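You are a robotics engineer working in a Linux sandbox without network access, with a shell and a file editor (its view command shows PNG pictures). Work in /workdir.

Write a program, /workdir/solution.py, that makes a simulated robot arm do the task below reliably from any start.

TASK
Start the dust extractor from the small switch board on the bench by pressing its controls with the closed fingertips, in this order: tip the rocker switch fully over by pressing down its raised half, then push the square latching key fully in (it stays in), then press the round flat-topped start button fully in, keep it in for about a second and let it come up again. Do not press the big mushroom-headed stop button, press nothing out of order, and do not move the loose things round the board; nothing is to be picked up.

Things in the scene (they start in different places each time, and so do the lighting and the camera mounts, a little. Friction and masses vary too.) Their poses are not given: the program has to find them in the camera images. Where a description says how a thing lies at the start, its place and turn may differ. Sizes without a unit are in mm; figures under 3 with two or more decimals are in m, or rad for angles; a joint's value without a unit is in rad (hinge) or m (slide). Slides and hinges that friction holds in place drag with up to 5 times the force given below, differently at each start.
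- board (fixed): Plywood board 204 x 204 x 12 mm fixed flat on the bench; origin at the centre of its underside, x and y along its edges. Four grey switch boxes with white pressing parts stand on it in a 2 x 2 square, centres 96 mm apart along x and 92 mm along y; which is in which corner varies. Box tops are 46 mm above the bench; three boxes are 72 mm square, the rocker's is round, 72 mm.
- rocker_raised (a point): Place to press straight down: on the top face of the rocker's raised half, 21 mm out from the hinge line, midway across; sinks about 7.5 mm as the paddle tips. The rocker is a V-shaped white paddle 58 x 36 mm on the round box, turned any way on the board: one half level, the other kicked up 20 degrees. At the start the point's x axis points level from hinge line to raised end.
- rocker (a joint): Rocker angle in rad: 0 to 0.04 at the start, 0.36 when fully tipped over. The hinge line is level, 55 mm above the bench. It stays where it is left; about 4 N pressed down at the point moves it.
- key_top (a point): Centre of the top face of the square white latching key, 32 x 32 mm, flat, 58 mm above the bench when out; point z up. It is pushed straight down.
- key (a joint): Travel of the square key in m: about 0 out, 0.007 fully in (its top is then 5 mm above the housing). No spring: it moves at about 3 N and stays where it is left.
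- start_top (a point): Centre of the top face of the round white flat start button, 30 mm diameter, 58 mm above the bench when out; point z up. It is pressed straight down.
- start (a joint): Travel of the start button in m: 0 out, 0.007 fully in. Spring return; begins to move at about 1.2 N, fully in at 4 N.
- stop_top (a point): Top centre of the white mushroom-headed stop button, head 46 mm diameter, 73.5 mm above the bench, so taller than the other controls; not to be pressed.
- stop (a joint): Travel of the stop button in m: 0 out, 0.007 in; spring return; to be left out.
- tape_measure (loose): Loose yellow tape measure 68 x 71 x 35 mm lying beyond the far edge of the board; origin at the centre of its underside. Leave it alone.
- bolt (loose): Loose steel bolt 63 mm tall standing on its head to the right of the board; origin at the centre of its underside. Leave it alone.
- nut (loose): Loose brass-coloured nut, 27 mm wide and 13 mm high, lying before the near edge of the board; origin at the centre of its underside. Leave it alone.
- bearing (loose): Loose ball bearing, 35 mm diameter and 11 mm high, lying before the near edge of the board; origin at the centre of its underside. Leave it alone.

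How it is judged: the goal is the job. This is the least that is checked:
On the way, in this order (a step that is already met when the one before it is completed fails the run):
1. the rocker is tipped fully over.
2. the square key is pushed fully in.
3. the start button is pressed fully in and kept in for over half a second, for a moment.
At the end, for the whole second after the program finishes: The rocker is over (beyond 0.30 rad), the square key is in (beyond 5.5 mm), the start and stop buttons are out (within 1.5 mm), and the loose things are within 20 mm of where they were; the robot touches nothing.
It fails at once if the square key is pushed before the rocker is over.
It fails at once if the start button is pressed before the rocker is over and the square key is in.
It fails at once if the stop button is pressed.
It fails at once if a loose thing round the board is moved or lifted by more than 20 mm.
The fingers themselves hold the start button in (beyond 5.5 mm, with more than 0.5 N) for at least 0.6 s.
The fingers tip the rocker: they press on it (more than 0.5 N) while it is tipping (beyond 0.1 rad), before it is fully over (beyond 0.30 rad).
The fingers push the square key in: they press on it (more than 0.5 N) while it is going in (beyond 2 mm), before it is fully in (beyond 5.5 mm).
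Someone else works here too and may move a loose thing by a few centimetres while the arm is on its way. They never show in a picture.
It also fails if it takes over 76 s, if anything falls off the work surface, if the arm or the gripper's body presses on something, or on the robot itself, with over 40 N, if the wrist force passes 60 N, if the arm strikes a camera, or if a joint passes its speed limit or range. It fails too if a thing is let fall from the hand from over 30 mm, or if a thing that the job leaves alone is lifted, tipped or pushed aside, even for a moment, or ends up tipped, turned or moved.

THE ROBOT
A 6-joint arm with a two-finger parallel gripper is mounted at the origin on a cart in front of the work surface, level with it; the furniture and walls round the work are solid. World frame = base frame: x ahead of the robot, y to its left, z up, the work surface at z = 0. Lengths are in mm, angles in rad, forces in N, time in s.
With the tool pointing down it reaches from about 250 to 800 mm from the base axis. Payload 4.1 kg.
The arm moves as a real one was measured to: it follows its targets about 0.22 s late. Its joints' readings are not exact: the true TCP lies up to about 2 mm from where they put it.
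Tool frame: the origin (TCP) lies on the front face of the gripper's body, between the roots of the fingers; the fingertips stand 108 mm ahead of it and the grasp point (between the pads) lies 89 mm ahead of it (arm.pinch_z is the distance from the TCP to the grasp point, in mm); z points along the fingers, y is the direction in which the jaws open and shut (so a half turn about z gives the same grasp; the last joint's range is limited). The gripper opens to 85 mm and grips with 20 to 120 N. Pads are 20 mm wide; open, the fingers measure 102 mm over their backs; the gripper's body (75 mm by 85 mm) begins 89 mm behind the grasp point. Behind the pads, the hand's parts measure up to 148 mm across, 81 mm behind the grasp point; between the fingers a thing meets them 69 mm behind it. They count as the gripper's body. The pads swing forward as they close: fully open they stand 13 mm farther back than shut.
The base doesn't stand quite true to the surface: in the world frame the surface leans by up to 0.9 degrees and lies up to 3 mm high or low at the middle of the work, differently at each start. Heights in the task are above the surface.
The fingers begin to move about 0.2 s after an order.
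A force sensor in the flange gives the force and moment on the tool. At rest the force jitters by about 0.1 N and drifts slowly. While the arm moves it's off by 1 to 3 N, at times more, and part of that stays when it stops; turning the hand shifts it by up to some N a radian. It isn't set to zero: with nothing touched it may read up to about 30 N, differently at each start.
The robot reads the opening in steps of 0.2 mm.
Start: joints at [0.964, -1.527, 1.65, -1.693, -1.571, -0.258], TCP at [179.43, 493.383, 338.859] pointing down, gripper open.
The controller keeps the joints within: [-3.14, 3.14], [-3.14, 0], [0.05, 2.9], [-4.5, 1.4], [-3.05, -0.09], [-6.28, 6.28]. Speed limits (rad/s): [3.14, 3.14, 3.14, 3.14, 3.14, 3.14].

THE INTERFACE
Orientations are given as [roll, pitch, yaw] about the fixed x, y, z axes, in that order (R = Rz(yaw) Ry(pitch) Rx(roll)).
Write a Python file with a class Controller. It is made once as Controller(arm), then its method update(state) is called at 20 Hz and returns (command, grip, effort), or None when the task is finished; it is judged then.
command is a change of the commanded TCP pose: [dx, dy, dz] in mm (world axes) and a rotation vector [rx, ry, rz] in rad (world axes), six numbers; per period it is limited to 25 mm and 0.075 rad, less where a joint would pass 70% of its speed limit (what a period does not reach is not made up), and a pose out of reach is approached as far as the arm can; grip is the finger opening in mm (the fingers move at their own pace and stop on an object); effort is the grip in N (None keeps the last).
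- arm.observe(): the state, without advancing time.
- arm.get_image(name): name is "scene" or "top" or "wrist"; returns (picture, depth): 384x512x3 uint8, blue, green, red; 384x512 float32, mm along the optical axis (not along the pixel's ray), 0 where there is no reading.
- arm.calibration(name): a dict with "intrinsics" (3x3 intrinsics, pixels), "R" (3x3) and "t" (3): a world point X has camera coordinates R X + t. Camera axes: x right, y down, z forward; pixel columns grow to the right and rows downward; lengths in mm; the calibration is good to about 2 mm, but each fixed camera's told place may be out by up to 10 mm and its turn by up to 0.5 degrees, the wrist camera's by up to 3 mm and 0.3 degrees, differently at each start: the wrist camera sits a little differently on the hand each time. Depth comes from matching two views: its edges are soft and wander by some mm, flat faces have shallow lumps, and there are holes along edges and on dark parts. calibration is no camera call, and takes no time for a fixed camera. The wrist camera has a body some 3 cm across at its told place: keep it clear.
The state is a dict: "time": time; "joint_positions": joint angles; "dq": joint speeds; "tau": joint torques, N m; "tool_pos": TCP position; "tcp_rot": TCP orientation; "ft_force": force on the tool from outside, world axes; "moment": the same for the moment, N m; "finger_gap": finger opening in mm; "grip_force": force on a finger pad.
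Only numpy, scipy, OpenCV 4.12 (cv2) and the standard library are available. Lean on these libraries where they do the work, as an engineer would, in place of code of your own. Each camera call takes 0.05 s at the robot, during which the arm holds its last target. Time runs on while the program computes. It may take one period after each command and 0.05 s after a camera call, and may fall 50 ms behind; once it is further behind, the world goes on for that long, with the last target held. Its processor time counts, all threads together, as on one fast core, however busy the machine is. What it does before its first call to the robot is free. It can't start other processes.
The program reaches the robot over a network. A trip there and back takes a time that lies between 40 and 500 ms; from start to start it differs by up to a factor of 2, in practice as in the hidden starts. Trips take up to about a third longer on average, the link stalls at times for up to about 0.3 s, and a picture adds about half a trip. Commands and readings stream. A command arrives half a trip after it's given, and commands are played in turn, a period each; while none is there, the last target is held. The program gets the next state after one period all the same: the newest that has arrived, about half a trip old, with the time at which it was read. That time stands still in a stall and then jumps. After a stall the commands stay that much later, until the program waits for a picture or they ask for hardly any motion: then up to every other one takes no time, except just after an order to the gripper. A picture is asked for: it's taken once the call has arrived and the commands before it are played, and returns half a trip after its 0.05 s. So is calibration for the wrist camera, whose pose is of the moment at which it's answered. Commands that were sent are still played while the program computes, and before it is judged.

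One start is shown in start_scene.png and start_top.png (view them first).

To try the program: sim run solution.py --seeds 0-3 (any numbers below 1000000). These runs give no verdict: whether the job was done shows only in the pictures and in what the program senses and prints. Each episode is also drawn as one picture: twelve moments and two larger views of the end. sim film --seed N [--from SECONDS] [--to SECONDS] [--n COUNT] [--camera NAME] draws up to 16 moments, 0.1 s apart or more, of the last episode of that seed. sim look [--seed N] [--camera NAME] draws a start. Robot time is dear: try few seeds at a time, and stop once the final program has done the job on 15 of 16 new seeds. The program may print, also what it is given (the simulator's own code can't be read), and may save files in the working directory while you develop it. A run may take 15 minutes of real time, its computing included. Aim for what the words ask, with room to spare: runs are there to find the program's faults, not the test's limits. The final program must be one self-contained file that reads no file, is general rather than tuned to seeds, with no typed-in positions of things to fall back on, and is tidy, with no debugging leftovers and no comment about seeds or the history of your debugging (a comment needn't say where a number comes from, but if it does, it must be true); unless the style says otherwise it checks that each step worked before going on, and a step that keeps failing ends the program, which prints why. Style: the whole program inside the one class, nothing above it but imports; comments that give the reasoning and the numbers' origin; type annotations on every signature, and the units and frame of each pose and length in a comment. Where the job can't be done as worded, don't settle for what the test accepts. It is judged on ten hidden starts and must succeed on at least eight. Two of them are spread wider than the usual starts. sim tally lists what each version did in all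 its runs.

View /workdir/start_scene.png

View /workdir/start_top.png

```bash
cd /workdir; ls -la; sim --help; sim run --help; sim look --help; sim film --help; python3 -c "import numpy, scipy, cv2; print(numpy.__version__, scipy.__version__, cv2.__version__)"; nproc
```

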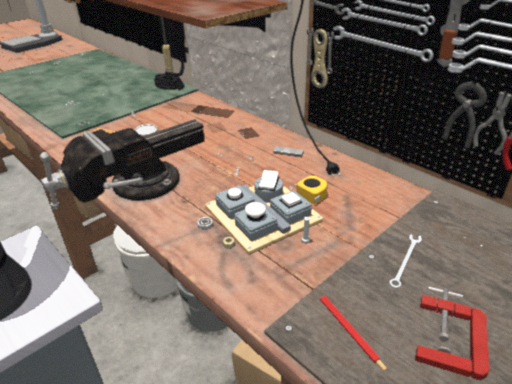

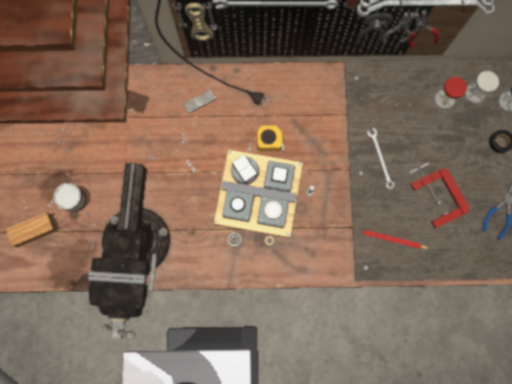

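```text
total 584
drwxr-xr-x  3 agent agent   4096 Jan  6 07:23 .
drwxr-xr-x 23 root  root    4096 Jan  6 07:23 ..
drwxr-xr-x  2 agent agent   4096 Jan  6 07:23 pics
-rw-r--r--  1 agent agent 355678 Jan  1  1970 start_scene.png
-rw-r--r--  1 agent agent 228263 Jan  1  1970 start_top.png
usage: sim [-h] {run,look,film,tally} ...

positional arguments:
  {run,look,film,tally}

options:
  -h, --help            show this help message and exit
usage: sim run [-h] [--seeds SEEDS] [--film] program

positional arguments:
  program

options:
  -h, --help     show this help message and exit
  --seeds SEEDS
  --film
usage: sim look [-h] [--seed SEED] [--camera CAMERA]

options:
  -h, --help       show this help message and exit
  --seed SEED
  --camera CAMERA
usage: sim film [-h] [--seed SEED] [--from START] [--to STOP] [--n N]
                [--camera CAMERA]

options:
  -h, --help       show this help message and exit
  --seed SEED
  --from START
  --to STOP
  --n N
  --camera CAMERA
2.3.5 1.16.1 4.12.0
4
```

```bash
cd /workdir; mkdir -p data; cat > probe.py <<'E'
import numpy as np, pickle, time, os
class Controller:
    def __init__(s, arm):
        s.arm=arm
        print([a for a in dir(arm) if not a.startswith('_')], arm.pinch_z)
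    def update(s, st):
        d={'st':st}
        print(st)
        for n in ('scene','top','wrist'):
            t=s.arm.observe()['time']
            d[n]=s.arm.get_image(n)+(s.arm.calibration(n),)
            print(n,t,s.arm.observe()['time'],d[n][2])
        pickle.dump(d,open('data/p%d.pkl'%len(os.listdir('data')),'wb'))
        return None
E
sim run probe.py --seeds 0-1; ls data pics
```

```text
seed 0: ran (2.62 s)
  peaks (forces smoothed over 0.04 s; joint_speed as a share of its limit): {'wrist_N': 0.02, 'joint_speed': 0.0}
  printed:
    ['Unreachable', 'calibration', 'get_image', 'observe', 'pinch_z'] 88.9
    {'time': 0.0, 'joint_positions': array([ 0.963888, -1.527108,  1.649628, -1.6932  , -1.5708  , -0.258144]), 'dq': array([ 3.25028863e-04, -3.45093597e-05, -1.30709843e-03,  2.91285192e-04,
           -6.60097070e-04, -5.08324470e-04]), 'tau': array([ 2.58681472e-02, -2.50004288e+01, -2.29284562e+01, -2.57374137e+00,
           -2.73324683e-02,  2.40255105e-02]), 'tool_pos': array([179.43066637, 493.37405547, 338.84906954]), 'tcp_rot': array([-3.14156651e+00,  1.13410079e-04,  1.22203200e+00]), 'ft_force': array([  4.26680589,   7.45201948, -12.43436687]), 'moment': array([ 0.1829117 , -0.24082098, -0.08054589]), 'grip_force': 0.0, 'finger_gap': 85.47}
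    scene 0.0 0.2583 {'intrinsics': array([[423.79210154,   0.        , 262.30416808],
           [  0.        , 423.79210154, 190.58911948],
           [  0.        ,   0.        ,   1.        ]]), 'R': array([[ 0.74542717, -0.6655842 , -0.03655133],
           [-0.39171482, -0.39301862, -0.83192299],
           [ 0.53934945,  0.6344557 , -0.55368596]]), 't': array([-521.21897492,  190.45575983,  824.92611573])}
    top 0.2583 0.6333 {'intrinsics': array([[527.44091342,   0.        , 260.12823568],
           [  0.        , 527.44091342, 197.22893548],
           [  0.        ,   0.        ,   1.        ]]), 'R': array([[-0.00740098, -0.99994361, -0.00761611],
           [-0.97949506,  0.00878266, -0.20127664],
           [ 0.20133218,  0.0059703 , -0.97950483]]), 't': array([-165.3573017 ,  557.27504415, 1280.20306522])}
    wrist 0.6333 1.2083 {'intrinsics': array([[300.43859127,   0.        , 258.72350085],
           [  0.        , 300.43859127, 196.49936173],
           [  0.        ,   0.        ,   1.        ]]), 'R': array([[ 9.39726080e-01, -3.41927004e-01, -9.04704653e-04],
           [-3.32313980e-01, -9.13923005e-01,  2.33049694e-01],
           [-8.05128140e-02, -2.18702229e-01, -9.72464406e-01]]), 't': array([ -7.15073848, 481.29954537, 547.90178486])}
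seed 1: ran (2.67 s)
  peaks (forces smoothed over 0.04 s; joint_speed as a share of its limit): {'wrist_N': 0.04, 'joint_speed': 0.0}
  printed:
    ['Unreachable', 'calibration', 'get_image', 'observe', 'pinch_z'] 88.9
    {'time': 0.0, 'joint_positions': array([ 0.9639  , -1.527096,  1.649604, -1.693212, -1.5708  , -0.258096]), 'dq': array([-7.41938290e-05,  9.28789877e-05, -7.49167409e-04,  1.51464826e-04,
            3.84424700e-04,  2.34169686e-04]), 'tau': array([ -0.31604589, -24.48720699, -22.95821569,  -2.58881495,
             0.03102224,   0.05598733]), 'tool_pos': array([179.43072858, 493.38482537, 338.855915  ]), 'tcp_rot': array([-3.14157264e+00,  9.02062690e-05,  1.22199600e+00]), 'ft_force': array([ 0.90285952, -7.63809856, -3.22077402]), 'moment': array([-0.07188702,  0.03439697, -0.08566773]), 'grip_force': 0.0, 'finger_gap': 85.47}
    scene 0.0 0.275 {'intrinsics': array([[423.79210154,   0.        , 262.30416808],
           [  0.        , 423.79210154, 190.58911948],
           [  0.        ,   0.        ,   1.        ]]), 'R': array([[ 0.74920576, -0.66221697, -0.0126259 ],
           [-0.37994146, -0.41407996, -0.82715311],
           [ 0.54252669,  0.62450498, -0.56183478]]), 't': array([-535.07474612,  196.92442645,  796.79856782])}
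    top 0.275 0.65 {'intrinsics': array([[527.44091342,   0.        , 260.12823568],
           [  0.        , 527.44091342, 197.22893548],
           [  0.        ,   0.        ,   1.        ]]), 'R': array([[-0.0188545 , -0.99982061,  0.00180415],
           [-0.98600303,  0.01829489, -0.16572059],
           [ 0.16565786, -0.00490348, -0.9861711 ]]), 't': array([-171.35337559,  522.14912452, 1288.30614222])}
    wrist 0.65 1.2583 {'intrinsics': array([[300.43859127,   0.        , 258.72350085],
           [  0.        , 300.43859127, 196.49936173],
           [  0.        ,   0.        ,   1.        ]]), 'R': array([[ 9.39726101e-01, -3.41926947e-01, -9.04676635e-04],
           [-3.32313930e-01, -9.13923020e-01,  2.33049707e-01],
           [-8.05127795e-02, -2.18702256e-01, -9.72464403e-01]]), 't': array([ -7.1535666 , 481.29896215, 547.9028804 ])}
2 run
data:
p0.pkl
p1.pkl

pics:
```

```bash
cd /workdir; cat > v.py <<'E'
import pickle,numpy as np,cv2,sys
def cloud(dep,c):
    K=c['intrinsics'];v,u=np.indices(dep.shape)
    P=np.stack([(u-K[0,2])/K[0,0]*dep,(v-K[1,2])/K[1,1]*dep,dep],-1)
    return (P-c['t'])@c['R']
if __name__=='__main__':
  rows=[]
  for i in (0,1):
    d=pickle.load(open(f'data/p{i}.pkl','rb'))
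    r=[];r2=[]
    for n in ('scene','top','wrist'):
        im,dep,c=d[n]; P=cloud(dep,c)
        print(n,-c['R'].T@c['t'])
        h=cv2.applyColorMap(np.clip((P[...,2]+20)*255/140,0,255).astype(np.uint8),cv2.COLORMAP_JET);h[dep==0]=0
        r.append(im);r2.append(h)
    rows+=[np.hstack(r),np.hstack(r2)]
  cv2.imwrite('o.png',np.vstack(rows))
E
python3 v.py; for s in 2 3 4 5 6 7; do sim look --seed $s --camera top; done; ls pics
```

View /workdir/o.png

```text
scene [  18.21168571 -795.44153223  596.14328478]
top [ 286.8782735  -177.88553248 1364.87215291]
wrist [210.77541731 557.25303801 420.64180292]
scene [  43.41634925 -770.39779098  603.79999639]
top [ 298.19180426 -174.55811803 1357.33028955]
wrist [210.77792648 557.25179957 420.64299403]
picture: /workdir/pics/look_1.png
picture: /workdir/pics/look_2.png
picture: /workdir/pics/look_3.png
picture: /workdir/pics/look_4.png
picture: /workdir/pics/look_5.png
picture: /workdir/pics/look_6.png
look_1.png
look_2.png
look_3.png
look_4.png
look_5.png
look_6.png
```

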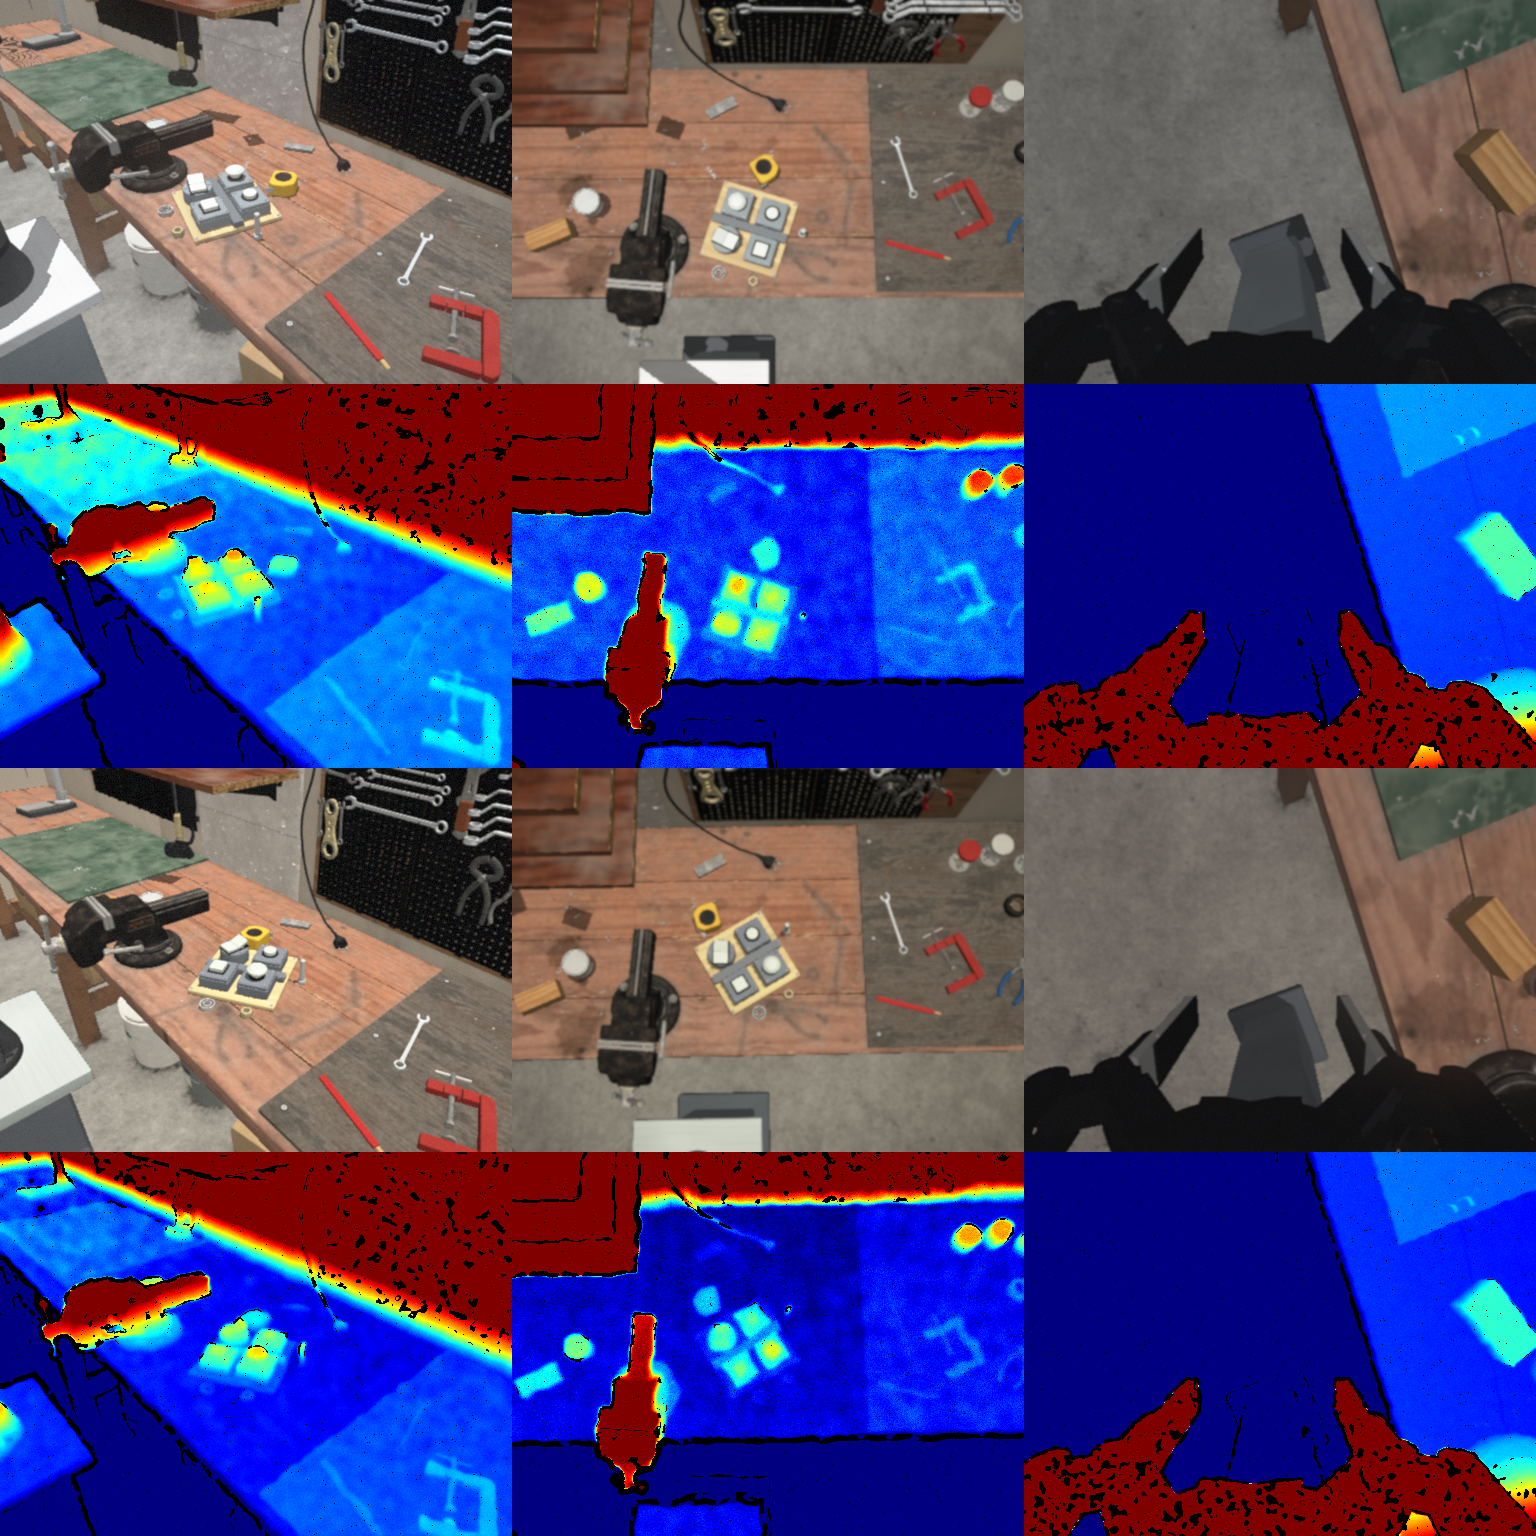

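```bash
cd /workdir; python3 -c "
import cv2,numpy as np,pickle
from v import cloud
ims=[cv2.imread(f'pics/look_{i}.png') for i in range(1,7)]
print(ims[0].shape)
cv2.imwrite('o.png',np.vstack([np.hstack(ims[:3]),np.hstack(ims[3:])]))
d=pickle.load(open('data/p0.pkl','rb'))
im,dep,c=d['top'];P=cloud(dep,c)[dep>0]
# height grid
xs=range(900,200,-40);ys=range(600,-400,-40)
print('    ',' '.join('%4d'%y for y in ys))
for x in xs:
  print('%4d'%x,' '.join('%4d'%(np.percentile(P[m,2],97) if (m:=(abs(P[:,0]-x)<20)&(abs(P[:,1]-y)<20)).any() else -1) for y in ys))
"
```

View /workdir/o.png

```text
(384, 512, 3)
      600  560  520  480  440  400  360  320  280  240  200  160  120   80   40    0  -40  -80 -120 -160 -200 -240 -280 -320 -360
 900   -1   -1   -1   -1   -1   -1   -1   -1   -1   -1   -1   54  396  395  313  356  341  357  360  354  354  356  349  358  356
 860   -1   -1   -1   -1   -1   -1   -1   -1   -1   -1   -1   62  402  417    8   10   12   31   22   13    9    4    9    5    2
 820   -1   -1   -1   -1   -1   -1   -1   -1   -1   -1   -1   36  400  508   12   17   20   16    7   25   31    4    5    4    7
 780   -1   -1   16   -1   -1   -1   -1   -1   -1   -1   -1   43  562  555   10   18   12    9    6    7    9    7    7    5    9
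 740   -1   -1   21   22   36   50  101   49   23   26   28   35  565  554   11    7    6    9    7    5    6    5    4    5    6
 700   -1   -1   12   12   14   14   17  404  410  562  709  712  712  710    9    8    8   11   11   19    6    4    7    7    8
 660   -1   -1   14   13   12   12   15  399  397  555  555  712  712  711   12   11    9    8   41   41   28    4    7    9    7
 620   -1   -1   19   16   12   11   11  393  395  552  554  711  712  711   12   12   17    8   40   42   34    6    7    8    9
 580   -1   -1   14   14   13   13   25   64   64    9   11  101  131  122   11    9   42   67   48   31   12    7    5    9    5
 540   -1   -1   14   16   17   14   28   66   67   12   19  127  131  112   11   12   53   78   56   59   53   15    5    8    7
 500   -1   -1   13   13   36   52   49   55   58   14   36  130  130   39   14   25   45   53   48   61   54   15    9    8    7
 460   -1   -1   11   24   50   51   50   13   13   13   52  150  147  124   31   37   65   63   54   54   41   34    5    6    6
 420   -1   -1   13   16   44   39   13   16   13   21  128  160  164  155   31   25   59   60   62   63   31    9    6    5    7
 380   -1   -1    5   14   13   12   13   13   13   73  166  166  167  164   13   12   16   19   46   47   13    5    7    6    7
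 340   -1   -1   -1   16   11   11   13   10   12   90  167  167  167  164   12    8   11   10   12    9    7    6    7    6    3
 300 -497 -383 -287   -1   -4    9   12   11    3   57  165  166  166  166    6    9    5    3    4   -4   -1   -8    2    4    3
 260 -854 -851 -821 -833   -1   -1   -1   -1 -784 -634  135  146  149  148 -847 -852 -852 -860 -864 -858 -856 -861 -862 -859 -864
 220 -849 -853 -853 -834 -828   -1   -1 -811 -846 -851 -836  124  136  185 -844 -846 -849 -858 -860 -857 -859 -864 -852 -853 -865
```

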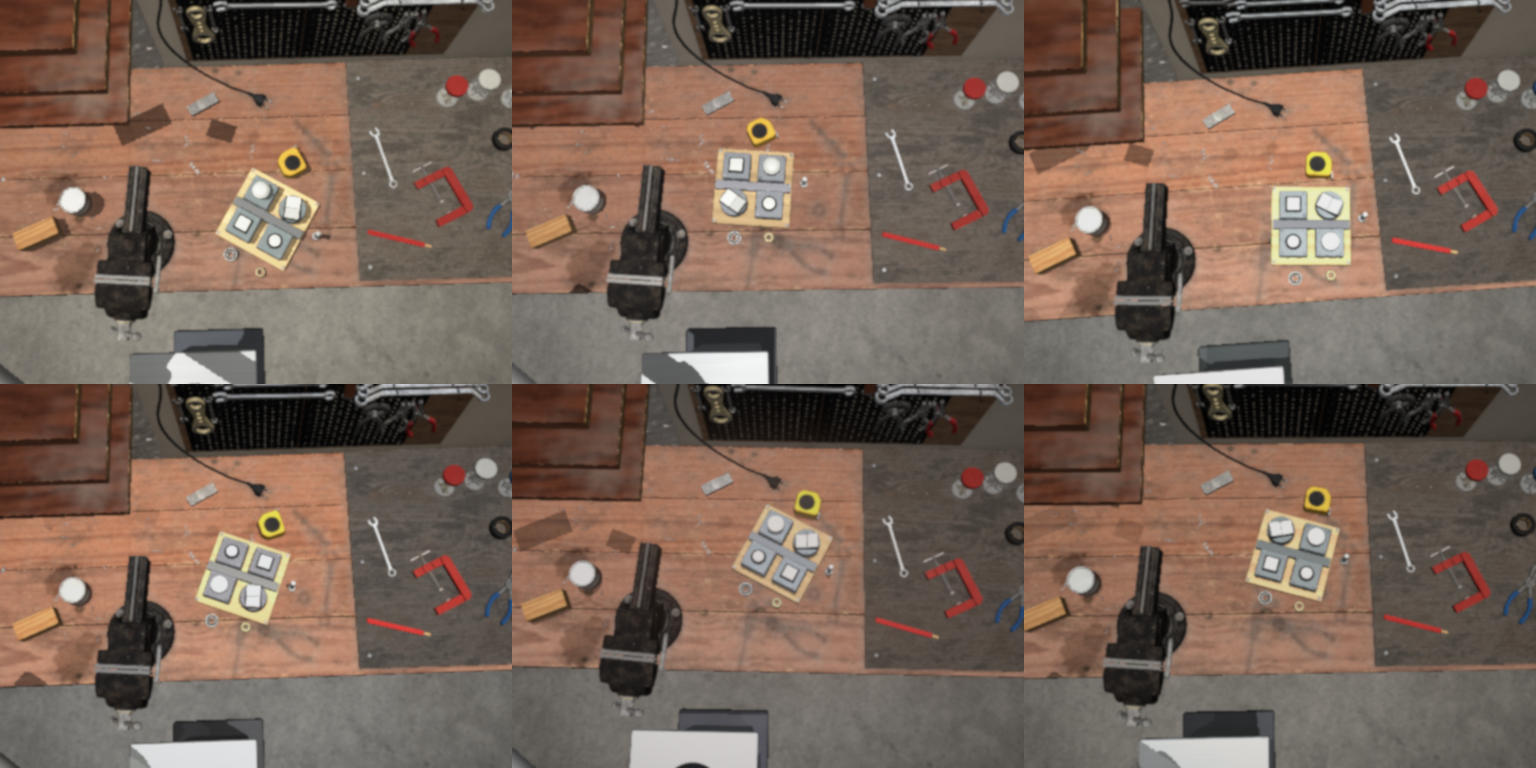

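```bash
cd /workdir; cat > probe.py <<'E'
import numpy as np, pickle, time, os, cv2
from scipy.spatial.transform import Rotation as Ro
def cloud(dep,c):
    K=c['intrinsics'];v,u=np.indices(dep.shape)
    P=np.stack([(u-K[0,2])/K[0,0]*dep,(v-K[1,2])/K[1,1]*dep,dep],-1)
    return (P-c['t'])@c['R']
def find(dep,c):
    from scipy import ndimage
    P=cloud(dep,c)[dep>0]
    o=np.array([200.,-600]);cell=4;sh=(190,300)
    ij=((P[:,:2]-o)/cell).astype(int);ok=((ij>=0)&(ij<sh)).all(1)
    k=np.ravel_multi_index(ij[ok].T,sh)
    n=np.bincount(k,minlength=sh[0]*sh[1]);s=np.bincount(k,np.clip(P[ok,2],-20,100),sh[0]*sh[1])
    H=(s/np.maximum(n,1)).reshape(sh).astype(np.float32)
    H=H[tuple(ndimage.distance_transform_edt(n.reshape(sh)==0,return_distances=False,return_indices=True))]
    g=np.arange(-32,33)*cell;X,Y=np.meshgrid(g,g,indexing='ij');res=[]
    for a in np.radians(np.arange(0,90,5)):
        u=abs(X*np.cos(a)+Y*np.sin(a));v=abs(-X*np.sin(a)+Y*np.cos(a))
        T=np.where((u<102)&(v<102),12.,0);T[(abs(u-47)<36)&(abs(v-47)<36)]=46;T[np.hypot(u-47,v-47)<19]=60
        r=cv2.matchTemplate(H,cv2.GaussianBlur(T.astype(np.float32),(0,0),1.2),cv2.TM_CCOEFF_NORMED)
        _,m,_,l=cv2.minMaxLoc(r);res.append((m,a,o+(np.array(l[::-1])+32.5)*cell))
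    return max(res,key=lambda r:r[0])
class Controller:
    def __init__(s, arm):
        s.arm=arm; s.g=s.run(); s.grip=85
    def update(s, st):
        s.st=st
        c=next(s.g,None)
        return None if c is None else (c,s.grip,100)
    def move(s,p,yaw,v=250):
        p=np.array(p,float);R=Ro.from_euler('xyz',[np.pi,0,yaw]);rv=(R*s.R.inv()).as_rotvec();d=p-s.p
        n=int(max(np.linalg.norm(d)/v,np.linalg.norm(rv)/0.8,0.3)*1.57/0.05)+1
        for w in np.diff(0.5-0.5*np.cos(np.linspace(0,np.pi,n+1))): yield np.r_[d*w,rv*w]
        s.p=p;s.R=R
        for i in range(20): yield np.zeros(6)
        print(s.st['time'],s.st['tool_pos']-p,s.st['ft_force'])
    def shot(s,n): return s.arm.get_image(n)+(s.arm.calibration(n),s.st)
    def run(s):
        s.p=s.st['tool_pos'].copy();s.R=Ro.from_euler('xyz',s.st['tcp_rot'])
        d={'top':s.shot('top')}
        m,a,c=find(d['top'][1],d['top'][2]);print(m,a,c)
        yield from s.move([c[0]-70,c[1],330],0)
        d['w0']=s.shot('wrist')
        s.grip=0
        yield from s.move([c[0]-70,c[1],270],0)
        d['w1']=s.shot('wrist')
        yield from s.move([c[0]-90,c[1]-47,205],0)
        d['w2']=s.shot('wrist')
        pickle.dump(d,open('data/w_%d_%d.pkl'%(c[0],-c[1]),'wb'))
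E
python3 -c "
import pickle,probe
for i in (0,1):
  d=pickle.load(open(f'data/p{i}.pkl','rb'));print(probe.find(*d['top'][1:]))"; sim run probe.py --seeds 0,2,6 || sim run probe.py --seeds 0-2
```

```text
(0.9422182440757751, np.float64(1.2217304763960306), array([ 486., -110.]))
(0.9010083079338074, np.float64(0.5235987755982988), array([ 538., -114.]))
seed 0: ran (11.57 s)
  peaks (forces smoothed over 0.04 s; joint_speed as a share of its limit): {'wrist_N': 0.94, 'joint_speed': 0.23}
  printed:
    0.9397391676902771 1.2217304763960306 [ 486. -110.]
    5.3667 [-0.00930225  0.02048169 -0.00072244] [ 10.23872657   1.26869691 -12.95893151]
    7.45 [-0.00846064  0.01408861  0.02929729] [ 10.59572769   1.05634083 -12.41560306]
    9.5833 [0.01135743 0.01785534 0.04031712] [ 10.54756864   1.0689134  -12.21909971]
seed 2: ran (11.82 s)
  peaks (forces smoothed over 0.04 s; joint_speed as a share of its limit): {'wrist_N': 0.95, 'joint_speed': 0.24}
  printed:
    0.937570333480835 1.0471975511965976 [ 494. -198.]
    5.8833 [ 0.0204768  -0.00784031  0.00905918] [ -2.86754175  -3.49895485 -10.29747937]
    7.8833 [ 0.02337409 -0.00719285  0.03157114] [ -2.68702302  -3.91100909 -10.97125907]
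    9.9333 [0.02426686 0.02352152 0.00781804] [ -2.61488818  -4.03376058 -10.23750494]
seed 6: ran (12.22 s, 0.06 s of it while the program computed)
  peaks (forces smoothed over 0.04 s; joint_speed as a share of its limit): {'wrist_N': 0.96, 'joint_speed': 0.2}
  printed:
    0.9288374185562134 1.1344640137963142 [ 618. -218.]
    6.3333 [-0.02346994  0.0086861  -0.02430677] [-1.12568133  6.2615634   0.98164184]
    8.325 [-0.02655421 -0.0084837   0.01309962] [-1.42990977  5.66321229  1.98360714]
    10.3583 [-0.00717761  0.01405455  0.0125834 ] [-1.59217432  6.92985765  1.75962428]
seed 0 drawn, picture: /workdir/pics/film_5_0.png
seed 2 drawn, picture: /workdir/pics/film_5_2.png
seed 6 drawn, picture: /workdir/pics/film_5_6.png
3 run
```

```bash
cd /workdir; python3 -c "
import cv2,numpy as np,pickle,glob
from v import cloud
rows=[]
for f in sorted(glob.glob('data/w_*')):
  d=pickle.load(open(f,'rb'))
  rows.append(np.hstack([d[k][0] for k in ('w0','w1','w2')]))
r=[]
for k in ('w0','w1','w2'):
  im,dep,c,st=d[k];P=cloud(dep,c)
  h=cv2.applyColorMap(np.clip((P[...,2]-30)*255/50,0,255).astype(np.uint8),cv2.COLORMAP_JET);h[dep==0]=0;r.append(h)
rows.append(np.hstack(r))
cv2.imwrite('o.png',np.vstack(rows))
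"
```

View /workdir/o.png

View /workdir/pics/film_5_0.png

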